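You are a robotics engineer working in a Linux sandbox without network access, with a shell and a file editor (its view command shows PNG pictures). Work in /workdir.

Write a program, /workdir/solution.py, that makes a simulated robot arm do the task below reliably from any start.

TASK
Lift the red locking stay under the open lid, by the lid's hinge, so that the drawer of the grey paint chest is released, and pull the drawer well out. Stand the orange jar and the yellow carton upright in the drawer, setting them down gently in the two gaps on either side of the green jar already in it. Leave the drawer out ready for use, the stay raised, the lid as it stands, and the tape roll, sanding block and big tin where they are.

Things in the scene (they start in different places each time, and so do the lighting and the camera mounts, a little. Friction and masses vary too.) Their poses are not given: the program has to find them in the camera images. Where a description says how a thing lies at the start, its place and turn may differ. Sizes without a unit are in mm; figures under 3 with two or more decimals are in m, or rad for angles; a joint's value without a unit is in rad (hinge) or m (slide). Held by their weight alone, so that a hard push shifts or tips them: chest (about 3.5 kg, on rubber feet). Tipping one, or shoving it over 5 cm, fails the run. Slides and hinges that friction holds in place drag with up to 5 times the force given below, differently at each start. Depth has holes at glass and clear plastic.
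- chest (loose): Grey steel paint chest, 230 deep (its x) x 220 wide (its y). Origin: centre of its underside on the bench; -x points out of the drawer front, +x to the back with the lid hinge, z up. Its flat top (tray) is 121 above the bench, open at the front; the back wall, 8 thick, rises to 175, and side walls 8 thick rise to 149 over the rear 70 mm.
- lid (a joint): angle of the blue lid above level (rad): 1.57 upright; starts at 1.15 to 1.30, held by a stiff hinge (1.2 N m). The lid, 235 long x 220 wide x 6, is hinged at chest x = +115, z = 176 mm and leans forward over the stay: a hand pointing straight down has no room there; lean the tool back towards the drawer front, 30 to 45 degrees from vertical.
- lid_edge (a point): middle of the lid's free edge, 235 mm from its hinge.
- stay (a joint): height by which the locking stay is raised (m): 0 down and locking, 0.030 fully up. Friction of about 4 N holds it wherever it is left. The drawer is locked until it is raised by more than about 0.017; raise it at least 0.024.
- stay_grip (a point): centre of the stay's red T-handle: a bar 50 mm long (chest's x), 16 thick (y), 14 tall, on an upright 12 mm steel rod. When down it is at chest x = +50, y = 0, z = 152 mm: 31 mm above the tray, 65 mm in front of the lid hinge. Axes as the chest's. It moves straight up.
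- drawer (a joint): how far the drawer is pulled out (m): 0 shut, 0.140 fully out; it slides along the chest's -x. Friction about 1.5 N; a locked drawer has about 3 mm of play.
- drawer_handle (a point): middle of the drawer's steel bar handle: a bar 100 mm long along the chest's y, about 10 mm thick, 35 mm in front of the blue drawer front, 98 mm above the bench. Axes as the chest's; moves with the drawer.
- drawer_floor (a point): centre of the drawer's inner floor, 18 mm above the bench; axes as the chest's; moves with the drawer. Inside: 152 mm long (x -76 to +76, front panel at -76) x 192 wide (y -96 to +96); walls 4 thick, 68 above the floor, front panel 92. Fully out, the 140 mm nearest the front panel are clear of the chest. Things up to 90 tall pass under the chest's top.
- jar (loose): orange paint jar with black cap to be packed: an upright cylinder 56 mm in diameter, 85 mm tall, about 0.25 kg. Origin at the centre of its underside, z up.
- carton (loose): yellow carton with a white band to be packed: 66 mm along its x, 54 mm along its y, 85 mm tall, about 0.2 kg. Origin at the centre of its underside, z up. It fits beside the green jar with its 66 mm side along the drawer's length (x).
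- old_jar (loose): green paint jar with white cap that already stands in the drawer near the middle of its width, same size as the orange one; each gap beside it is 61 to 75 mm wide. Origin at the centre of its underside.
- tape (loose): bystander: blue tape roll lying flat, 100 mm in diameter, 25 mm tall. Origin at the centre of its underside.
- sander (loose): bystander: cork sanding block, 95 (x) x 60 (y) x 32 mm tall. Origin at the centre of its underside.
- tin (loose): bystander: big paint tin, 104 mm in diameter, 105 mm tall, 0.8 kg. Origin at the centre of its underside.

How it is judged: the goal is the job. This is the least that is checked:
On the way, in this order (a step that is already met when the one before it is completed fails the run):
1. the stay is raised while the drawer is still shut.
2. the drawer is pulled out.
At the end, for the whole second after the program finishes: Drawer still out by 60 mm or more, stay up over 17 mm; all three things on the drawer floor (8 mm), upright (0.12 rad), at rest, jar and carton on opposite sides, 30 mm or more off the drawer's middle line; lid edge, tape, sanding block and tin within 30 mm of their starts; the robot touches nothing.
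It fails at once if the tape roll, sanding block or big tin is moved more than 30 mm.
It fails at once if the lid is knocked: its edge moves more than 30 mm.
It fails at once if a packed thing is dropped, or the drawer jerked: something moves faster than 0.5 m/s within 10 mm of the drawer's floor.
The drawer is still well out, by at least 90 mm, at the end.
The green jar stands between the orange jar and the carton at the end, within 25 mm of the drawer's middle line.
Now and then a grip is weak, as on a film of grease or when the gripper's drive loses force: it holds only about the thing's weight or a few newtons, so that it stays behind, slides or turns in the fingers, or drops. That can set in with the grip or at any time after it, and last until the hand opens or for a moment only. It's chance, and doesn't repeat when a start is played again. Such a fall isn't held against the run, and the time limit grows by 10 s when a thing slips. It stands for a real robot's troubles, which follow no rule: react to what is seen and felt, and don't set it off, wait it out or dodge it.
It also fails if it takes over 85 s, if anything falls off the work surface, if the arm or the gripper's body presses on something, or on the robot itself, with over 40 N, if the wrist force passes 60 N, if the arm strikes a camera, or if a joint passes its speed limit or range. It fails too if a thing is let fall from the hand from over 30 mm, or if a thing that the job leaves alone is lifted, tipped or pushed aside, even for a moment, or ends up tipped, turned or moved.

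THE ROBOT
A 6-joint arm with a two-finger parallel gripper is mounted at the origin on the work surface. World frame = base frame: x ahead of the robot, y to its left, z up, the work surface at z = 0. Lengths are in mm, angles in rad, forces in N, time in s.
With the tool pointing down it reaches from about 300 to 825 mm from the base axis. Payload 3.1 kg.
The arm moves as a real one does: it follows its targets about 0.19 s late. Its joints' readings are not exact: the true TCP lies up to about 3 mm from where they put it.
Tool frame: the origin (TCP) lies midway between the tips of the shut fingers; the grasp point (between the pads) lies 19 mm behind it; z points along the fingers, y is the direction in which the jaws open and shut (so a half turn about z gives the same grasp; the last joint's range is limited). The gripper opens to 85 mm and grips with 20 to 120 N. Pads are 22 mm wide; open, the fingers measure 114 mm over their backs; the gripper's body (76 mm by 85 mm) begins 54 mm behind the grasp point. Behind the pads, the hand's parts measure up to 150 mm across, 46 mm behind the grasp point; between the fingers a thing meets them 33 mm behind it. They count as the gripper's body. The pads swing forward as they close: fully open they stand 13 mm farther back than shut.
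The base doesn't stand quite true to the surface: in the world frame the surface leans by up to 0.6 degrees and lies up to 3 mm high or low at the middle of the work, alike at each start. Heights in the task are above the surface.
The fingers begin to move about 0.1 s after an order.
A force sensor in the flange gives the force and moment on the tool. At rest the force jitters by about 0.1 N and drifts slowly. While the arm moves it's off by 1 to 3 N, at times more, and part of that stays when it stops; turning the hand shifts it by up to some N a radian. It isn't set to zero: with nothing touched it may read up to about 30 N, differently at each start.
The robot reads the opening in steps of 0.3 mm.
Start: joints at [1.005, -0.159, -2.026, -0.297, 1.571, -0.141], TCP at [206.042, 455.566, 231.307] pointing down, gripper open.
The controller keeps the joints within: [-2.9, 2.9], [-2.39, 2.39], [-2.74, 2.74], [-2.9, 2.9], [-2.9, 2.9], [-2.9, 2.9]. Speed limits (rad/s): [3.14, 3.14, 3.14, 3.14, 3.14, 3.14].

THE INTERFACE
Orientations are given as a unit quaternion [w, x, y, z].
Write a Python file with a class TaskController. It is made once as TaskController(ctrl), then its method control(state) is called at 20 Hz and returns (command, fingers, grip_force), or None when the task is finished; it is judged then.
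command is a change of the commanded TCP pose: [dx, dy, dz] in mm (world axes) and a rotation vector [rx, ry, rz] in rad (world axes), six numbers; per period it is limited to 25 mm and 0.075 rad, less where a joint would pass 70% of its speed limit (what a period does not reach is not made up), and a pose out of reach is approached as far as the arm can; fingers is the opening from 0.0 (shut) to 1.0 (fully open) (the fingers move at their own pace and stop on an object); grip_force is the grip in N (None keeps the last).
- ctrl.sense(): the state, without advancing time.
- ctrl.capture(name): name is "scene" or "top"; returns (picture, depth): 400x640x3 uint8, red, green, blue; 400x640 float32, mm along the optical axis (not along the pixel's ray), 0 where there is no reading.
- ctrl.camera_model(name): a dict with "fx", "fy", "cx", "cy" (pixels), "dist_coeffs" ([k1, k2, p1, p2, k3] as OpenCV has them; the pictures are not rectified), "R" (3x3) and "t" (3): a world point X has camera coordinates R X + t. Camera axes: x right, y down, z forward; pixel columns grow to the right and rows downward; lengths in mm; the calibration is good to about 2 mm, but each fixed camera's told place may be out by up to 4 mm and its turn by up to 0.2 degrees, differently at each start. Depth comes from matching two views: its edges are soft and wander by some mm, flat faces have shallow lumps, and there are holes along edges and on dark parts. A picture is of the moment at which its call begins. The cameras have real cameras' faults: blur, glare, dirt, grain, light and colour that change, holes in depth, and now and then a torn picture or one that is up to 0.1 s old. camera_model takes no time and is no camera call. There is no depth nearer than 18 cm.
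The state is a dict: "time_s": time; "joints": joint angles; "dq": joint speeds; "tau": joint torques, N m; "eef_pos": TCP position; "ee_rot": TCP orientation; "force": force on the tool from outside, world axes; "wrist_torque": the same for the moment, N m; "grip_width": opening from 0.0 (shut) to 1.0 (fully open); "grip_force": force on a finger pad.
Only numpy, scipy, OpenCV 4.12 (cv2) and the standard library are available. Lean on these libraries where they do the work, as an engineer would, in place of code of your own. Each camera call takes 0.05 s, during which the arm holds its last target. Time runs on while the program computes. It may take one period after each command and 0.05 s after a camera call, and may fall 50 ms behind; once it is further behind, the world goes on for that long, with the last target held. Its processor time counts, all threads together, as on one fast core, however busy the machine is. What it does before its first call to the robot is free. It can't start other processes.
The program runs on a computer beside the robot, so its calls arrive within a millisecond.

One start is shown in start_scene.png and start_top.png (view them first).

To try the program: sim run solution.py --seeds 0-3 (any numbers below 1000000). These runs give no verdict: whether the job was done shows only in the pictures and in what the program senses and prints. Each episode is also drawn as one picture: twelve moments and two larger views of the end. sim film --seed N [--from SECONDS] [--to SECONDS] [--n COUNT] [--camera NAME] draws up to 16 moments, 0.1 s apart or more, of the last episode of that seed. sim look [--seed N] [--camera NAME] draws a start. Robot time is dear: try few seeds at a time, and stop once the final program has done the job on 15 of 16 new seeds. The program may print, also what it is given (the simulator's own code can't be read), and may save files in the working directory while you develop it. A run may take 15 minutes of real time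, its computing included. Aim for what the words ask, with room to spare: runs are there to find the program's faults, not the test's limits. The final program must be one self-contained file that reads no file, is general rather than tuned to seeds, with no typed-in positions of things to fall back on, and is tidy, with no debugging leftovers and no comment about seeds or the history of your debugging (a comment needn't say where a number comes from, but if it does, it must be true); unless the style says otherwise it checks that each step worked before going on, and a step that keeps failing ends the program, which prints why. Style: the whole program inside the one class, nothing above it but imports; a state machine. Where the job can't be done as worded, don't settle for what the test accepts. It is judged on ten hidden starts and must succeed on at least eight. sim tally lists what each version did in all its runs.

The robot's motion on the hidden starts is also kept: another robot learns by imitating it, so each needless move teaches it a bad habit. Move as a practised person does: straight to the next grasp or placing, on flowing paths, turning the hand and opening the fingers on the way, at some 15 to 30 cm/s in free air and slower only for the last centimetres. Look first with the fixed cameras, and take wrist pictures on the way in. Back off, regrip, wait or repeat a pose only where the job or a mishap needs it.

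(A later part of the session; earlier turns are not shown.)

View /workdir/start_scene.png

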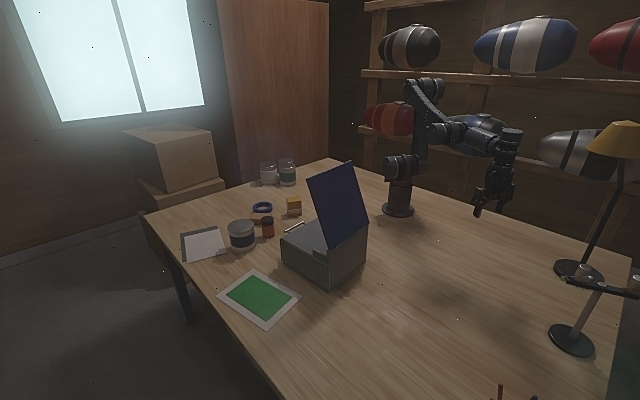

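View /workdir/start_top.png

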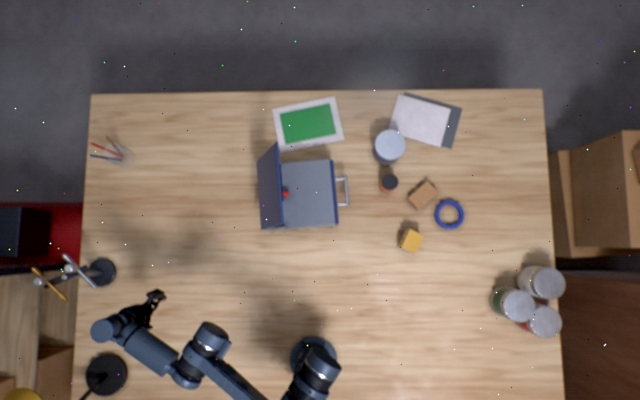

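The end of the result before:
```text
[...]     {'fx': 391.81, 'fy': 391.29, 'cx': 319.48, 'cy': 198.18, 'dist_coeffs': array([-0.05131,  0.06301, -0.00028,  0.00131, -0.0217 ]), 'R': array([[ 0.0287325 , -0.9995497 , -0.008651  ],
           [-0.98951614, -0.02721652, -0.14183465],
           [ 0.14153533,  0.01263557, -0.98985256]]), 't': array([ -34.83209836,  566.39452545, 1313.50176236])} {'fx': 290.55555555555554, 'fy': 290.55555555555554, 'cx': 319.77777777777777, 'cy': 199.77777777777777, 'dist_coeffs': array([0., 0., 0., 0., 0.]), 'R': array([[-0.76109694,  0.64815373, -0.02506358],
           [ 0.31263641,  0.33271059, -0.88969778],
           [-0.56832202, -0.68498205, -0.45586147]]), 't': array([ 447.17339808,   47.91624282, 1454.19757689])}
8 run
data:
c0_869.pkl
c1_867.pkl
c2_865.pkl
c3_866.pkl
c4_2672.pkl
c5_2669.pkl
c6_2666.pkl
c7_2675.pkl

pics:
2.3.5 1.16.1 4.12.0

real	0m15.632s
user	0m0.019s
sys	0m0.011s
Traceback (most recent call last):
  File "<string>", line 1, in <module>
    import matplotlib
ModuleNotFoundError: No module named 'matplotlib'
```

```bash
cd /workdir/data; mv c1_867.pkl s0.pkl; mv c3_866.pkl s1.pkl; mv c2_865.pkl s2.pkl; mv c0_869.pkl s3.pkl; mv c6_2666.pkl s4.pkl; mv c5_2669.pkl s5.pkl; mv c4_2672.pkl s6.pkl; mv c7_2675.pkl s7.pkl; cd ..; cat > v1.py <<'E'
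import pickle,cv2,numpy as np
T=[];S=[];D=[]
for i in range(8):
    d=pickle.load(open(f'data/s{i}.pkl','rb'))
    T.append(cv2.resize(d['top'][0][0][70:310,180:540,::-1],None,fx=1.4,fy=1.4,interpolation=cv2.INTER_CUBIC))
    S.append(cv2.resize(d['scene'][0][0][130:330,170:470,::-1],None,fx=1.68,fy=1.68,interpolation=cv2.INTER_CUBIC))
g=lambda L:np.vstack([np.hstack(L[i:i+3]+[0*L[0]]*(3-len(L[i:i+3]))) for i in range(0,8,3)])
cv2.imwrite('t.png',g(T));cv2.imwrite('s.png',g(S))
E
python3 v1.py; ls pics
```

View /workdir/t.png

View /workdir/s.png

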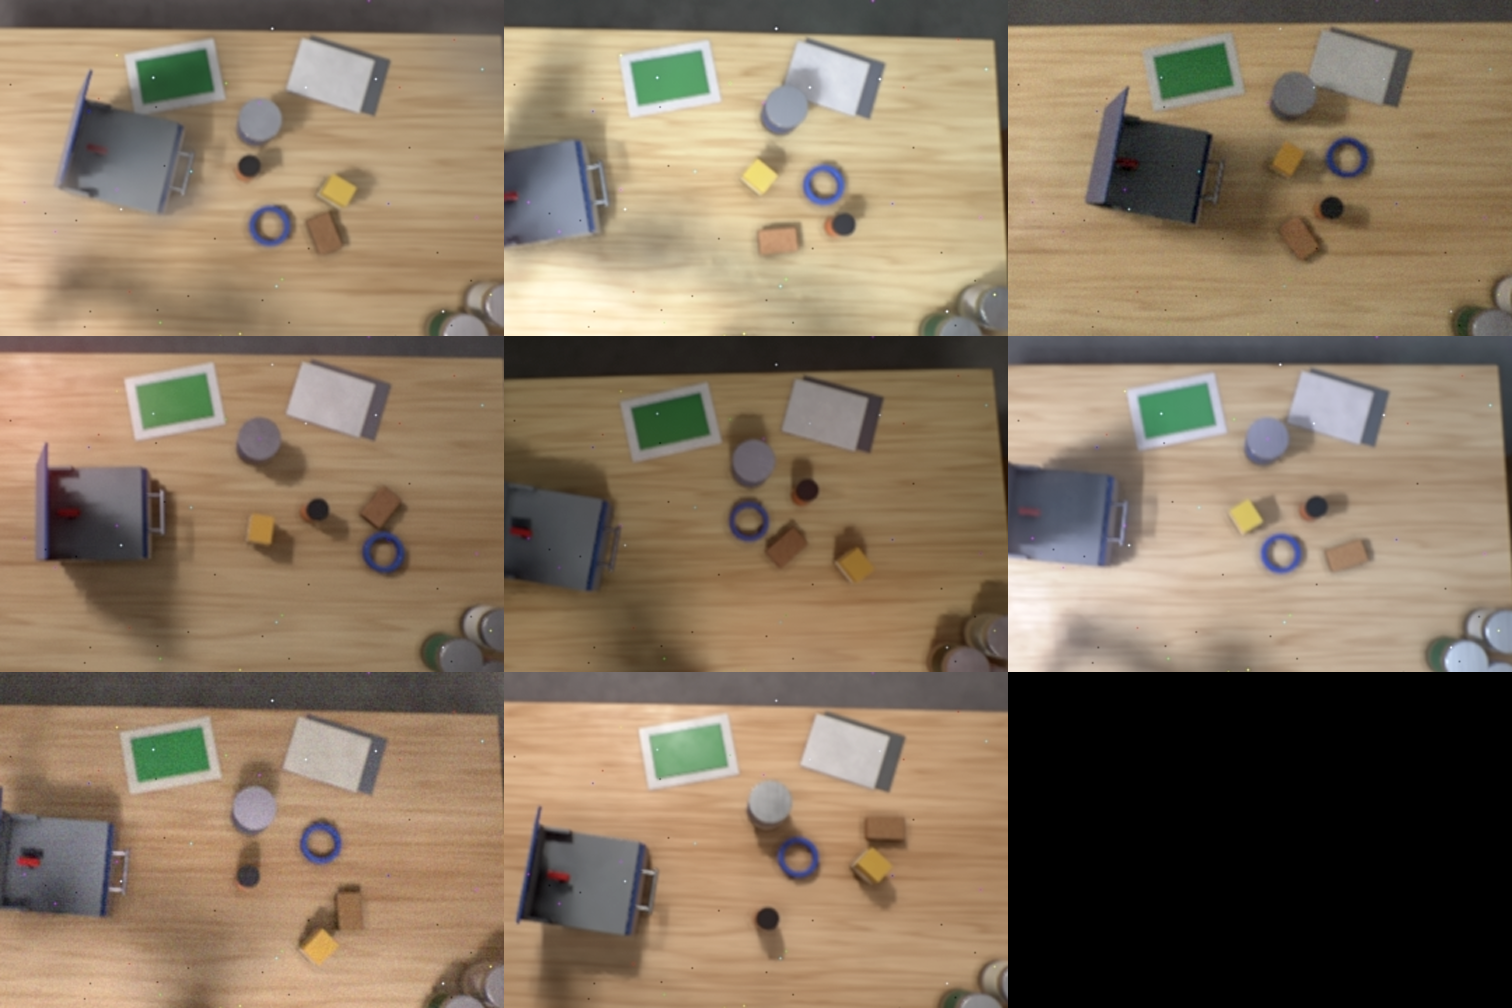

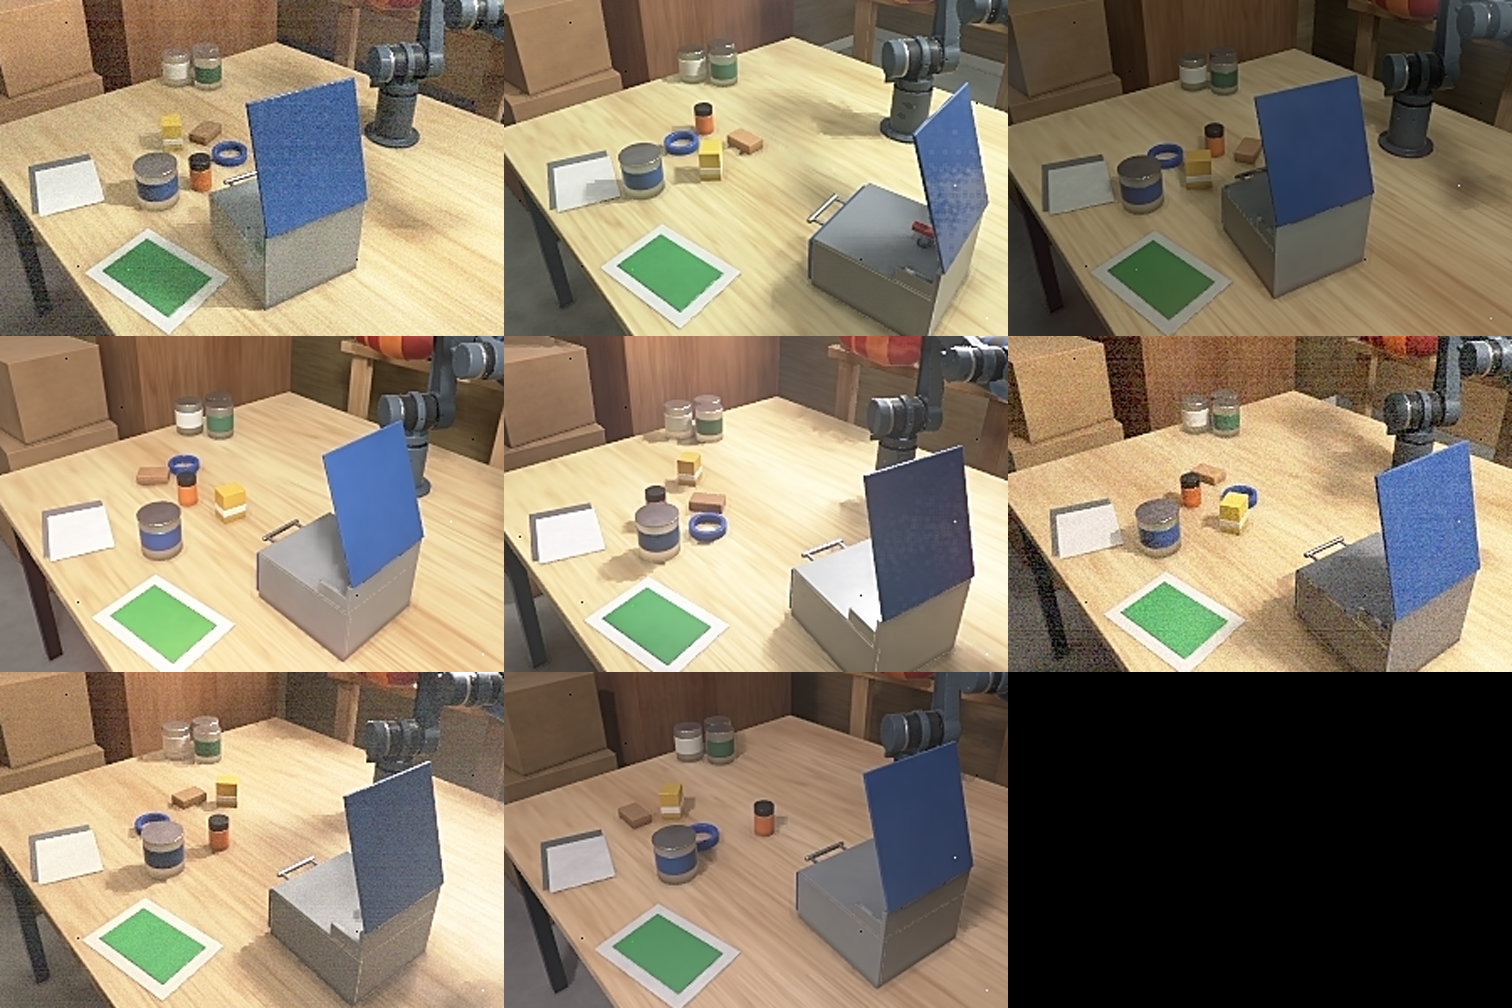

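```bash
cd /workdir; cat > common.py <<'E'
import pickle,cv2,numpy as np
def rays(m):
    K=np.array([[m['fx'],0,m['cx']],[0,m['fy'],m['cy']],[0,0,1]])
    u,v=np.meshgrid(np.arange(640.),np.arange(400.))
    n=cv2.undistortPoints(np.stack([u,v],-1).reshape(-1,1,2),K,np.array(m['dist_coeffs'])).reshape(400,640,2)
    return np.dstack([n,np.ones((400,640))])
def cloud(m,d):
    P=rays(m)*d[...,None]
    return (P-m['t'])@m['R']
def hm(z,valid,lo=-10,hi=190):
    im=cv2.applyColorMap(np.clip((z-lo)/(hi-lo)*255,0,255).astype(np.uint8),cv2.COLORMAP_TURBO); im[~valid]=0; return im
E
cat > v2.py <<'E'
from common import *
rows=[]
for i in (0,2,3):
    d=pickle.load(open(f'data/s{i}.pkl','rb'))
    im,dp=d['top'][0]
    P=cloud(d['top_m'],dp)
    f=lambda a:cv2.resize(a[90:270,195:480],None,fx=3,fy=3,interpolation=cv2.INTER_NEAREST)
    rows.append(np.hstack([f(im[...,::-1]),f(hm(P[...,2],dp>0))]))
    D=np.array([x[1] for x in d['top']]); ok=(D>0).all(0)
    print(i,'temporal sd',np.median(D.std(0,ddof=1)[ok]), 'campos',-d['top_m']['R'].T@d['top_m']['t'],-d['scene_m']['R'].T@d['scene_m']['t'])
cv2.imwrite('t.png',np.vstack(rows))
rows=[]
for i in (0,1,3):
    d=pickle.load(open(f'data/s{i}.pkl','rb'))
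    im,dp=d['scene'][0]
    P=cloud(d['scene_m'],dp)
    f=lambda a:cv2.resize(a[150:330,195:480],None,fx=3,fy=3,interpolation=cv2.INTER_NEAREST)
    rows.append(np.hstack([f(im[...,::-1]),f(hm(P[...,2],dp>0))]))
cv2.imwrite('s.png',np.vstack(rows))
E
python3 v2.py
```

View /workdir/t.png

View /workdir/s.png

```text
0 temporal sd 3.9479873 campos [ 388.35860549  -36.14561007 1388.76483056] [1176.13596742  685.61525162  740.29580021]
2 temporal sd 3.7875068 campos [ 386.24403122  -43.99725514 1371.28522745] [1149.2952635   710.22761281  736.72609511]
3 temporal sd 3.9548464 campos [ 415.4073131   -47.50275795 1404.60926097] [1165.6521383   709.56796896  737.25277668]
```

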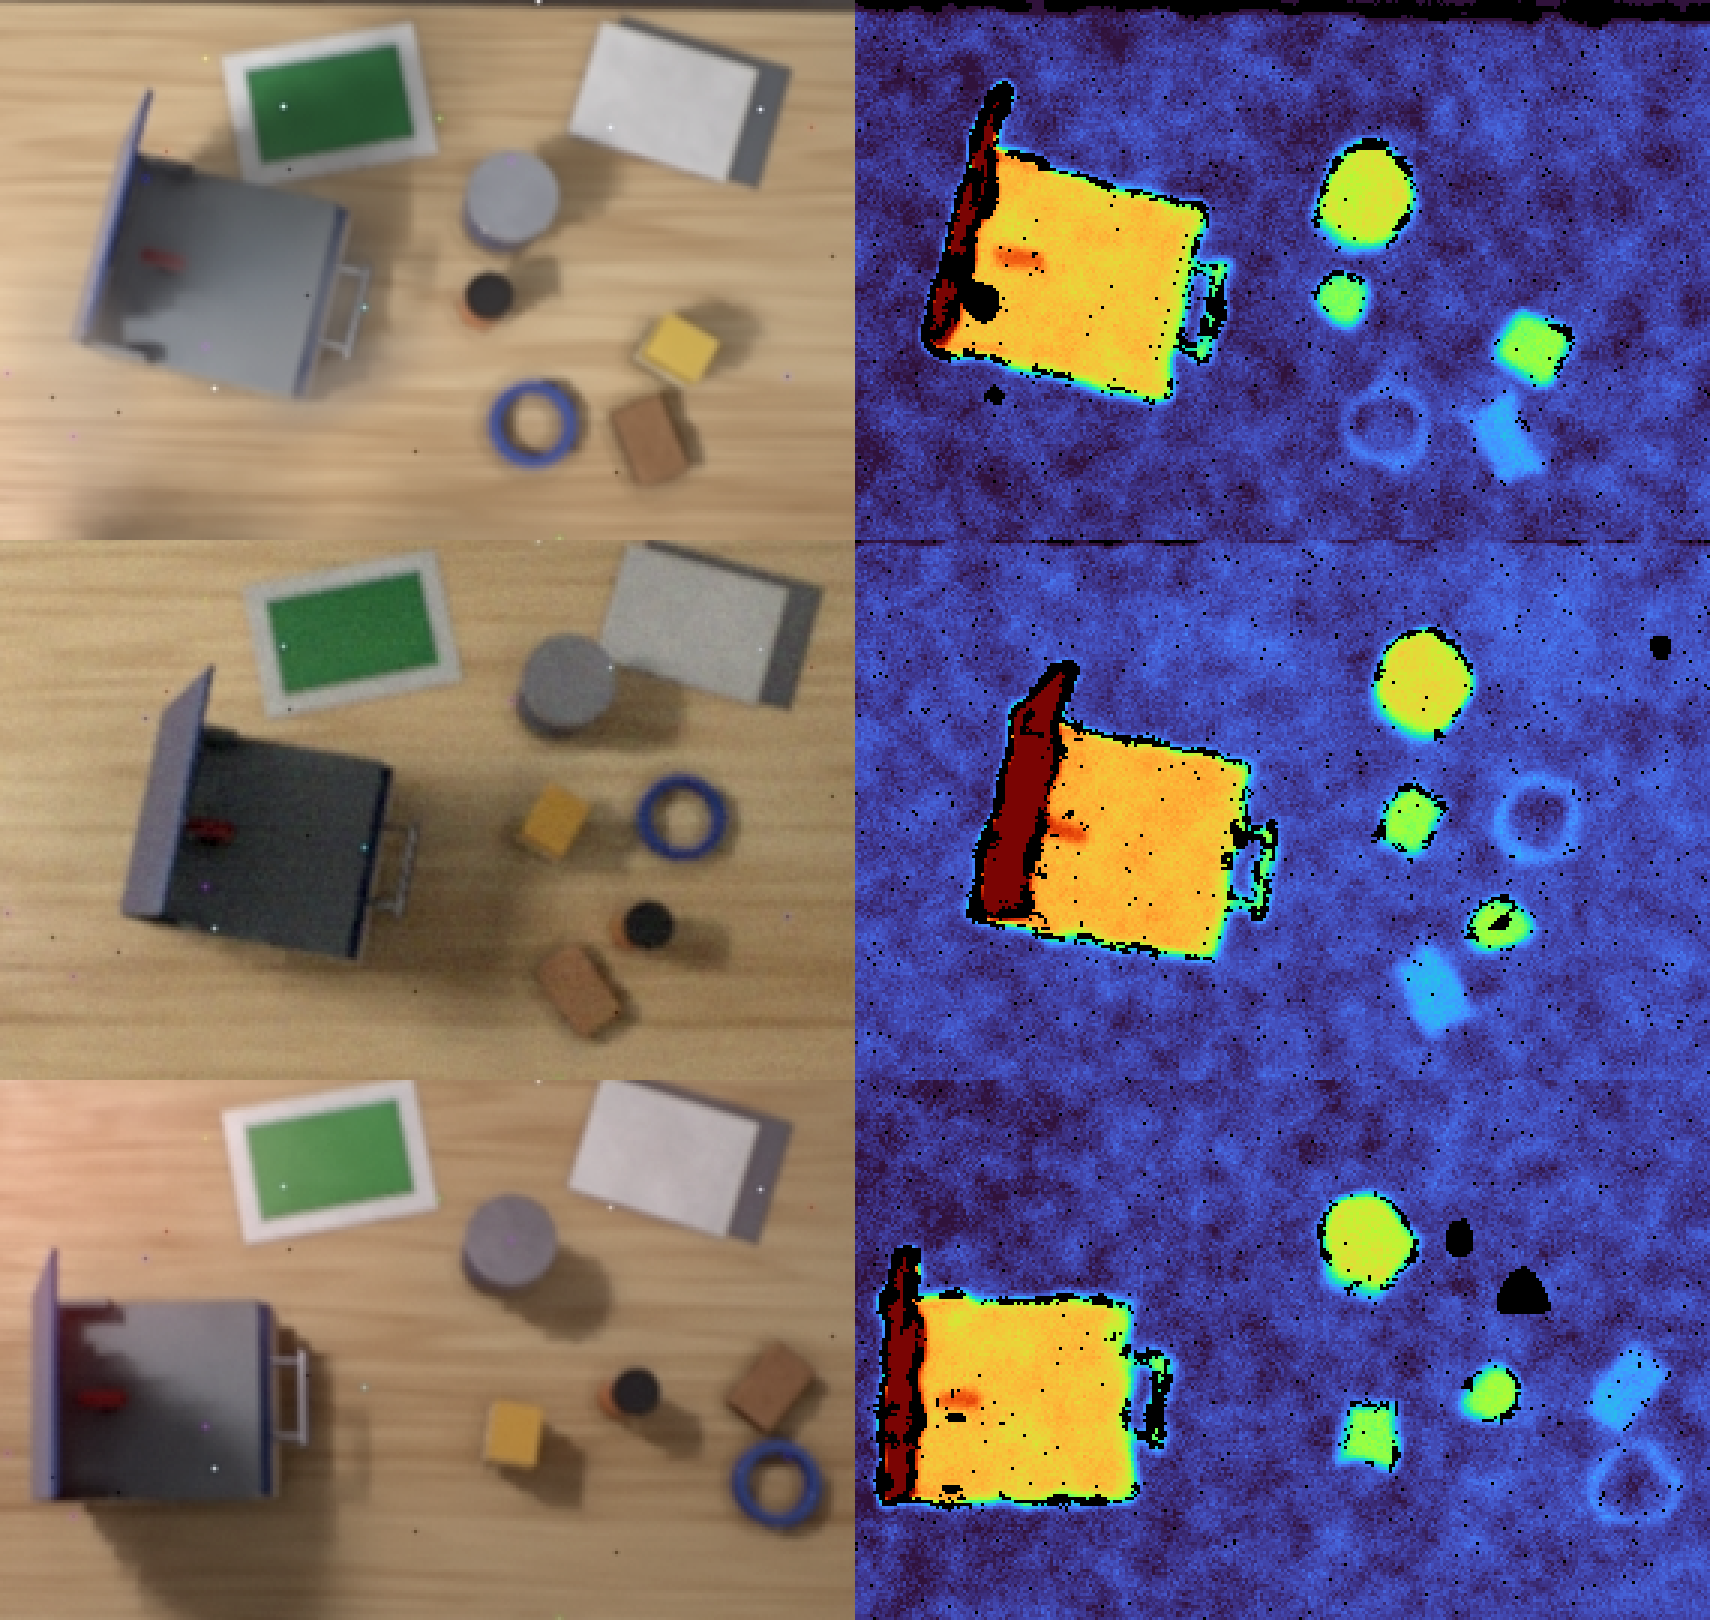

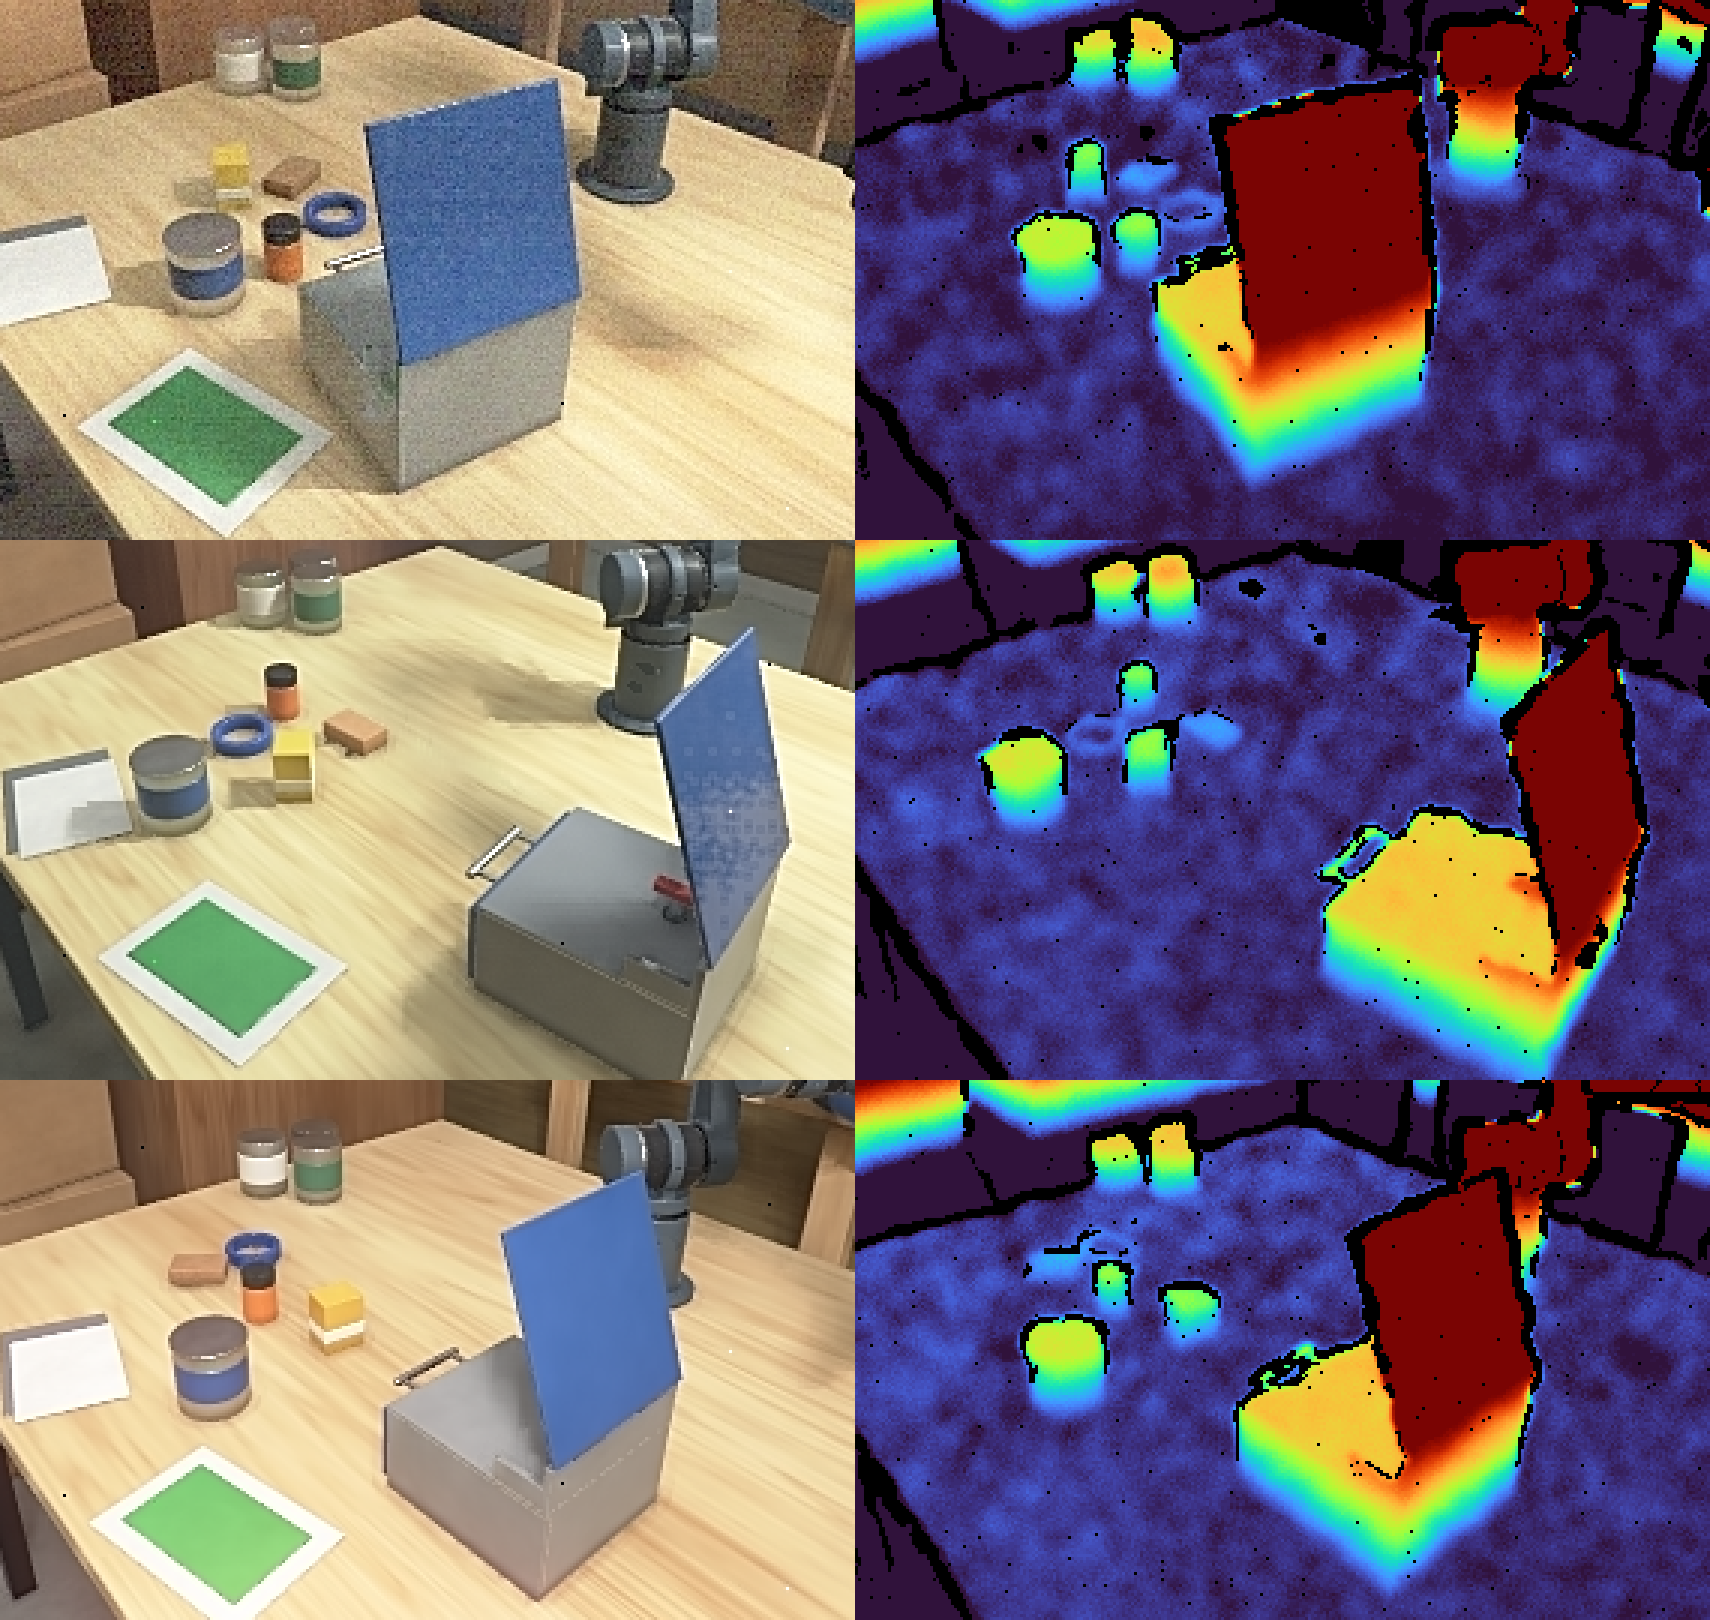

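```bash
cd /workdir; sim look --seed 1 --camera foo; sim look --seed 1; sim look --seed 1 --camera scene; ls -la pics; cat > v3.py <<'E'
from common import *
d=pickle.load(open('data/s1.pkl','rb'))
a=np.mean([x[0] for x in d['scene']],0).astype(np.uint8)[225:315,340:460,::-1]
d=pickle.load(open('data/s7.pkl','rb'))
b=np.mean([x[0] for x in d['top']],0).astype(np.uint8)[155:245,185:305,::-1]
cv2.imwrite('t.png',cv2.resize(np.hstack([a,b]),None,fx=7,fy=7,interpolation=cv2.INTER_CUBIC))
E
python3 v3.py
```

View /workdir/t.png

```text
picture: /workdir/pics/look_2.png
picture: /workdir/pics/look_3.png
total 704
drwxr-xr-x 2 agent agent   4096 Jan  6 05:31 .
drwxr-xr-x 4 agent agent   4096 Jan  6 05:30 ..
-rw-r--r-- 1 agent agent 355776 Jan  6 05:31 look_2.png
-rw-r--r-- 1 agent agent 355776 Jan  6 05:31 look_3.png
refused: cameras: scene, top
```

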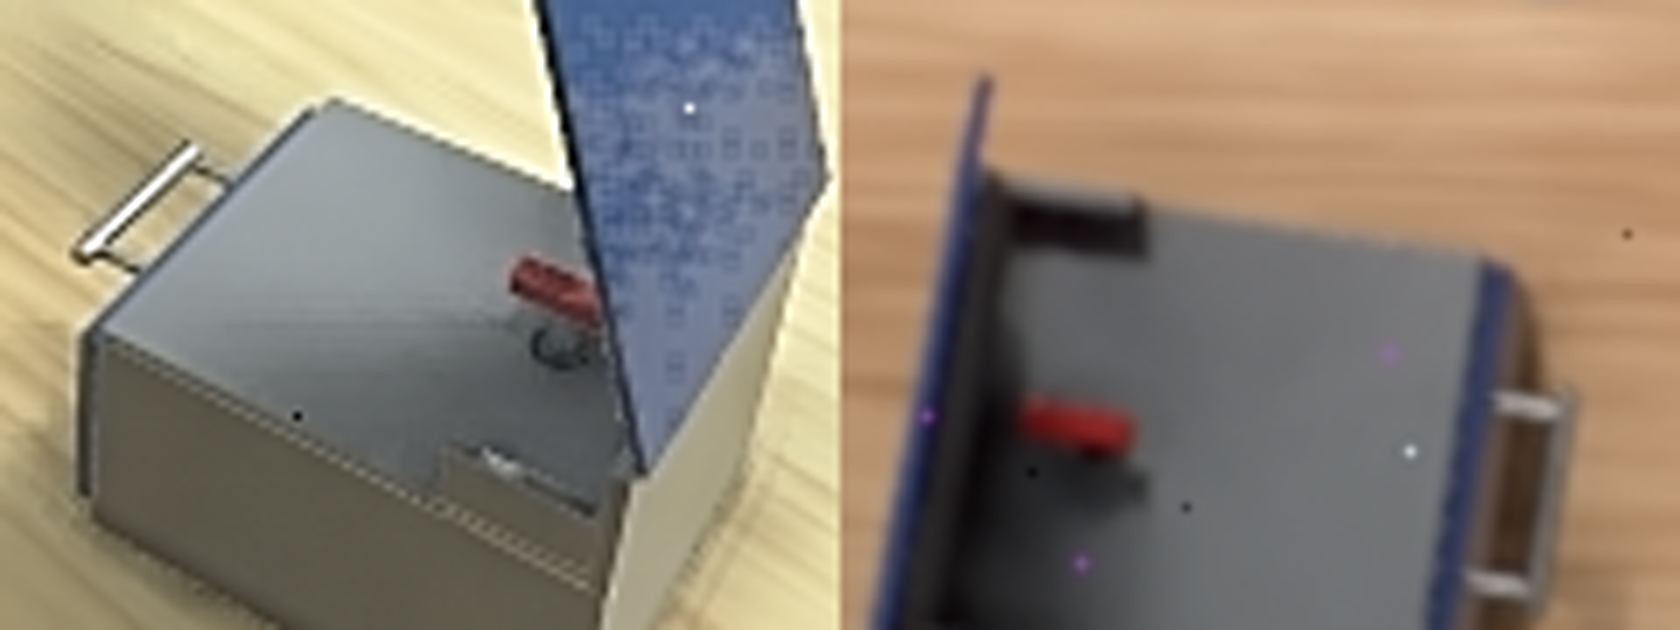

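```bash
cd /workdir; cat > cap.py <<'E'
import numpy as np, pickle, time, os
class TaskController:
    def __init__(s, ctrl):
        s.c=ctrl
    def control(s, st):
        d={'st':st}
        for n in ('top','scene'):
            d[n+'_m']=s.c.camera_model(n)
            d[n]=[s.c.capture(n) for _ in range(4)]
        k='%d'%int(abs(d['top_m']['t'][0])*1e4)
        pickle.dump(d,open('/workdir/data/k%s.pkl'%k,'wb'))
        print('KEY',k)
        return None
E
sim run cap.py --seeds 8-23 > o.txt; awk '/^seed/{s=$2;sub(":","",s)} /KEY/{print "mv data/k"$2".pkl data/s"s".pkl"}' o.txt | sh; ls data
cat > v4.py <<'E'
from common import *
np.set_printoptions(precision=2,suppress=True,linewidth=200)
T=[]
for i in range(24):
    d=pickle.load(open(f'data/s{i}.pkl','rb'))
    out=[]
    for n in ('top','scene'):
        D=np.array([x[1] for x in d[n]]); dp=D.sum(0)/np.maximum((D>0).sum(0),1)
        P=cloud(d[n+'_m'],dp); p=P[(dp>0)&(abs(P[...,2])<20)&(P[...,0]>200)&(P[...,0]<800)&(abs(P[...,1])<550)]
        A=np.c_[(p[:,0]-500)/1000,p[:,1]/1000,np.ones(len(p))]; k=np.ones(len(p),bool)
        for _ in range(3):
            c=np.linalg.lstsq(A[k],p[k,2],rcond=None)[0]; r=p[:,2]-A@c; k=abs(r)<2.5*r[k].std()
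        out+= [c,round(r[k].std(),2)]
    print(i,*out)
    if i>=8: T.append(cv2.resize(d['top'][0][0][80:280,140:500,::-1],None,fx=1.25,fy=1.25,interpolation=cv2.INTER_CUBIC))
cv2.imwrite('t.png',np.vstack([np.hstack(T[i:i+4]) for i in range(0,16,4)]))
E
python3 v4.py
```

View /workdir/t.png

```text
s0.pkl
s1.pkl
s10.pkl
s11.pkl
s12.pkl
s13.pkl
s14.pkl
s15.pkl
s16.pkl
s17.pkl
s18.pkl
s19.pkl
s2.pkl
s20.pkl
s21.pkl
s22.pkl
s23.pkl
s3.pkl
s4.pkl
s5.pkl
s6.pkl
s7.pkl
s8.pkl
s9.pkl
0 [-1.76 -4.4  -0.24] 2.8 [-1.66 -4.09 -4.36] 2.19
1 [ 0.16 -1.15 -8.97] 2.7 [ 0.1  -3.34 -2.19] 2.07
2 [ 1.51 -3.98  4.53] 2.7 [-2.66 -3.36 -2.6 ] 2.04
3 [-1.28 -7.19  0.47] 2.82 [-0.12 -5.88 -1.37] 2.05
4 [-0.42 -2.25 -3.05] 2.97 [-2.94 -6.78  5.69] 2.09
5 [-0.07 -3.86 -4.64] 2.93 [-0.45 -5.69  6.03] 2.08
6 [ 1.78 -5.95  6.37] 2.69 [-0.12 -3.38  2.83] 2.03
7 [ 2.47 -5.52 -0.67] 2.77 [-3.39 -4.69  1.22] 1.96
8 [-0.17 -5.81  2.74] 2.94 [ 1.92 -8.08 -0.17] 2.07
9 [  1.47  -4.42 -10.03] 2.93 [ 1.08 -1.6  -4.36] 2.18
10 [-3.97 -1.02  5.67] 2.81 [ 0.57 -3.99 -0.53] 2.01
11 [-2.14 -3.59  1.72] 2.95 [ -2.8   -6.77 -10.93] 2.06
12 [ 2.07 -3.04  1.8 ] 2.76 [ 1.94 -5.5   1.53] 2.14
13 [ 5.07 -2.69 -9.51] 2.86 [-0.62 -8.46  5.29] 1.84
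14 [-0.07 -4.38 -3.67] 2.73 [-0.14 -1.58 -7.9 ] 2.18
15 [-2.22 -4.31 -6.35] 2.84 [ -0.88  -2.77 -10.63] 2.11
16 [-1.21 -7.05 -1.39] 2.72 [ -0.92  -2.87 -10.06] 2.05
17 [ 0.7  -3.36 -4.42] 2.8 [ 0.57 -7.46 -1.58] 2.08
18 [-0.28 -4.22 -3.44] 2.8 [ 1.85 -2.58 -8.46] 2.09
19 [-0.36 -2.3  -4.36] 2.9 [-1.55 -4.83 -1.94] 2.02
20 [-1.09 -6.25  5.38] 2.91 [ 1.25 -6.37 -4.75] 1.91
21 [ 3.   -1.84  6.83] 2.86 [ 3.37 -2.25  1.13] 1.91
22 [ 1.82 -3.65 -3.73] 2.94 [-2.05 -5.19 -3.65] 2.08
23 [ 0.13 -2.32 -4.55] 2.89 [ 1.42 -3.48 -5.31] 2.22
```

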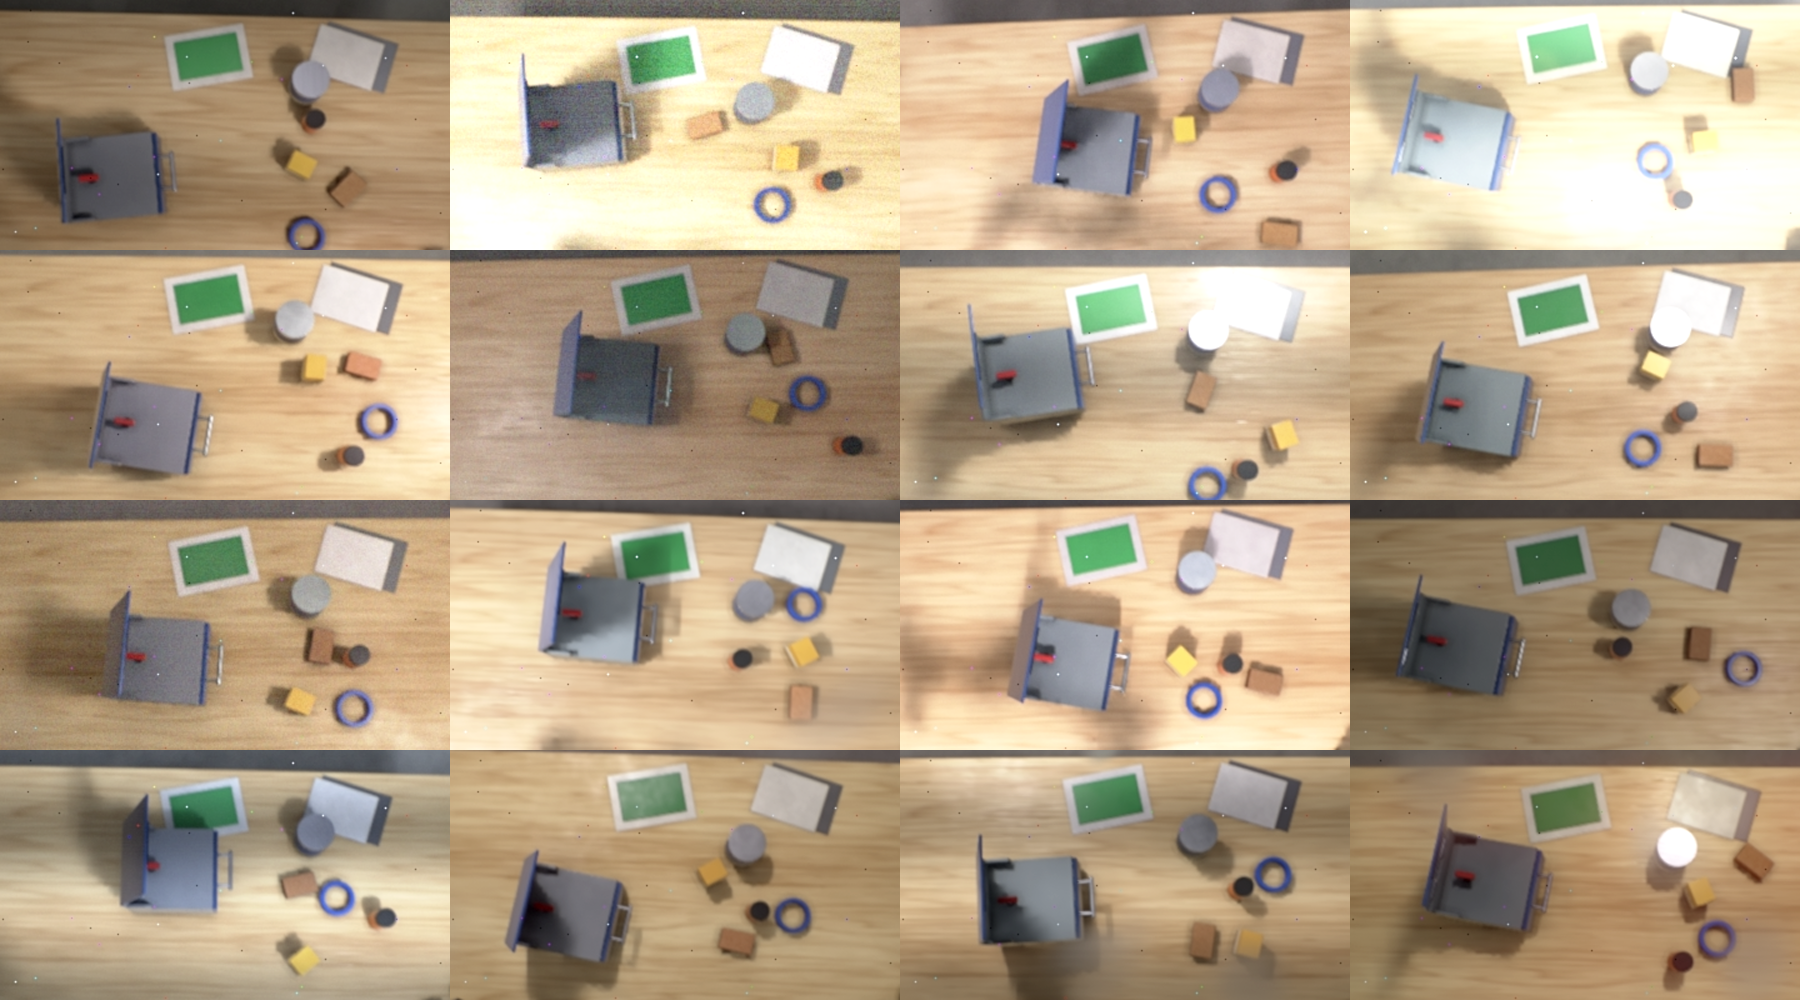

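```bash
cd /workdir; cat > per.py <<'E'
from common import *
from scipy import ndimage as ndi, optimize as opt
np.set_printoptions(precision=1,suppress=True,linewidth=200)
def proj(m,X):
    K=np.array([[m['fx'],0,m['cx']],[0,m['fy'],m['cy']],[0,0,1]])
    c=X.reshape(-1,3)@m['R'].T+m['t']; x=c[:,0]/c[:,2]; y=c[:,1]/c[:,2]; r=x*x+y*y
    k1,k2,p1,p2,k3=m['dist_coeffs']; g=1+r*(k1+r*(k2+r*k3))
    u=x*g+2*p1*x*y+p2*(r+2*x*x); v=y*g+p1*(r+2*y*y)+2*p2*x*y
    return np.stack([u*m['fx']+m['cx'],v*m['fy']+m['cy']],-1).reshape(X.shape[:-1]+(2,))
def load(i,n='top'):
    d=pickle.load(open(f'data/s{i}.pkl','rb')); m=d[n+'_m']
    D=np.array([x[1] for x in d[n]]); dp=D.sum(0)/np.maximum((D>0).sum(0),1)
    im=np.median([x[0] for x in d[n]],0).astype(np.float32)
    P=cloud(m,dp); s=(dp>0)&(abs(P[...,2])<25)&(P[...,0]>200)&(P[...,0]<800)&(abs(P[...,1])<550)
    C=-m['R'].T@m['t']; P=C+(P-C)*C[2]/(C[2]-np.median(P[s][:,2]))
    P[dp==0]=np.nan
    return m,im,P
def R2(a): return np.array([[np.cos(a),-np.sin(a)],[np.sin(a),np.cos(a)]])
def ortho(m,im,pose,z,xr,yr,s=1.):
    X,Y=np.meshgrid(np.arange(*xr,s),np.arange(*yr,s))
    W=np.dstack([X,Y])@R2(pose[2]).T+pose[:2]
    uv=proj(m,np.dstack([W,np.full(X.shape,z)])).astype(np.float32)
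    return cv2.remap(im,uv[...,0],uv[...,1],cv2.INTER_CUBIC)
def chest0(P):
    z=P[...,2]; r=np.hypot(P[...,0],P[...,1])
    k=((z>110)&(z<134)&(r>250)&(r<900)).astype(np.uint8)
    k=cv2.morphologyEx(k,cv2.MORPH_OPEN,np.ones((3,3),np.uint8))
    n,l,st,_=cv2.connectedComponentsWithStats(k); j=1+np.argmax(st[1:,4])
    p=P[l==j][:,:2].astype(np.float32); (cx,cy),_,a=cv2.minAreaRect(p); c=np.array([cx,cy])
    lid=P[(z>200)&(z<420)&(np.hypot(P[...,0]-cx,P[...,1]-cy)<190)][:,:2]
    d=np.median(lid,0)-c
    a=max(np.radians(a)+np.arange(4)*np.pi/2,key=lambda a:d@R2(a)[:,0])
    q=p@R2(a); o=np.array([np.percentile(q[:,0],1)-2+115,np.percentile(q[:,1],[2,98]).mean()])
    return np.r_[R2(a)@o,(a+np.pi)%(2*np.pi)-np.pi]
if __name__=='__main__':
    T=[]
    for i in range(24):
        m,im,P=load(i); c=chest0(P); print(i,c[:2],round(np.degrees(c[2]),1))
        o=ortho(m,im,c,110,(-320,130),(-150,150)).clip(0,255).astype(np.uint8)[...,::-1].copy()
        for x in (-115,-125,-160,-265,-300): cv2.line(o,(x+320,0),(x+320,35),(0,0,255),1)
        for y in (-110,110): cv2.line(o,(0,y+150),(190,y+150),(0,0,255),1)
        cv2.putText(o,str(i),(5,290),0,.7,(255,255,255),2)
        T.append(o)
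    cv2.imwrite('t.png',np.vstack([np.hstack(T[i:i+4]) for i in range(0,24,4)]))
E
python3 per.py
```

View /workdir/t.png

```text
0 [603.4 137.1] 78.5
1 [514.9 332. ] 101.3
2 [571.3 111.1] 78.5
3 [529.9 194.1] 91.2
4 [530.6 315.4] 78.2
5 [547.9 303.5] 82.8
6 [531.9 273.7] 86.4
7 [480.4 247.7] 83.1
8 [469.5 259.6] 96.9
9 [624.2 251.1] 97.2
10 [554.6  87. ] 80.7
11 [545.2 302. ] 77.7
12 [462.4 178.1] 81.5
13 [590.6 148.2] 83.9
14 [627.1 232.4] 99.0
15 [548.7 225.9] 80.1
16 [533.1 155.3] 86.6
17 [623.6 177.2] 83.1
18 [503.3 112.1] 78.3
19 [574.  260.5] 80.2
20 [635.7  98.7] 89.7
21 [491.7 237. ] 76.9
22 [527.  214.1] 94.3
23 [605.1 216.9] 79.7
```

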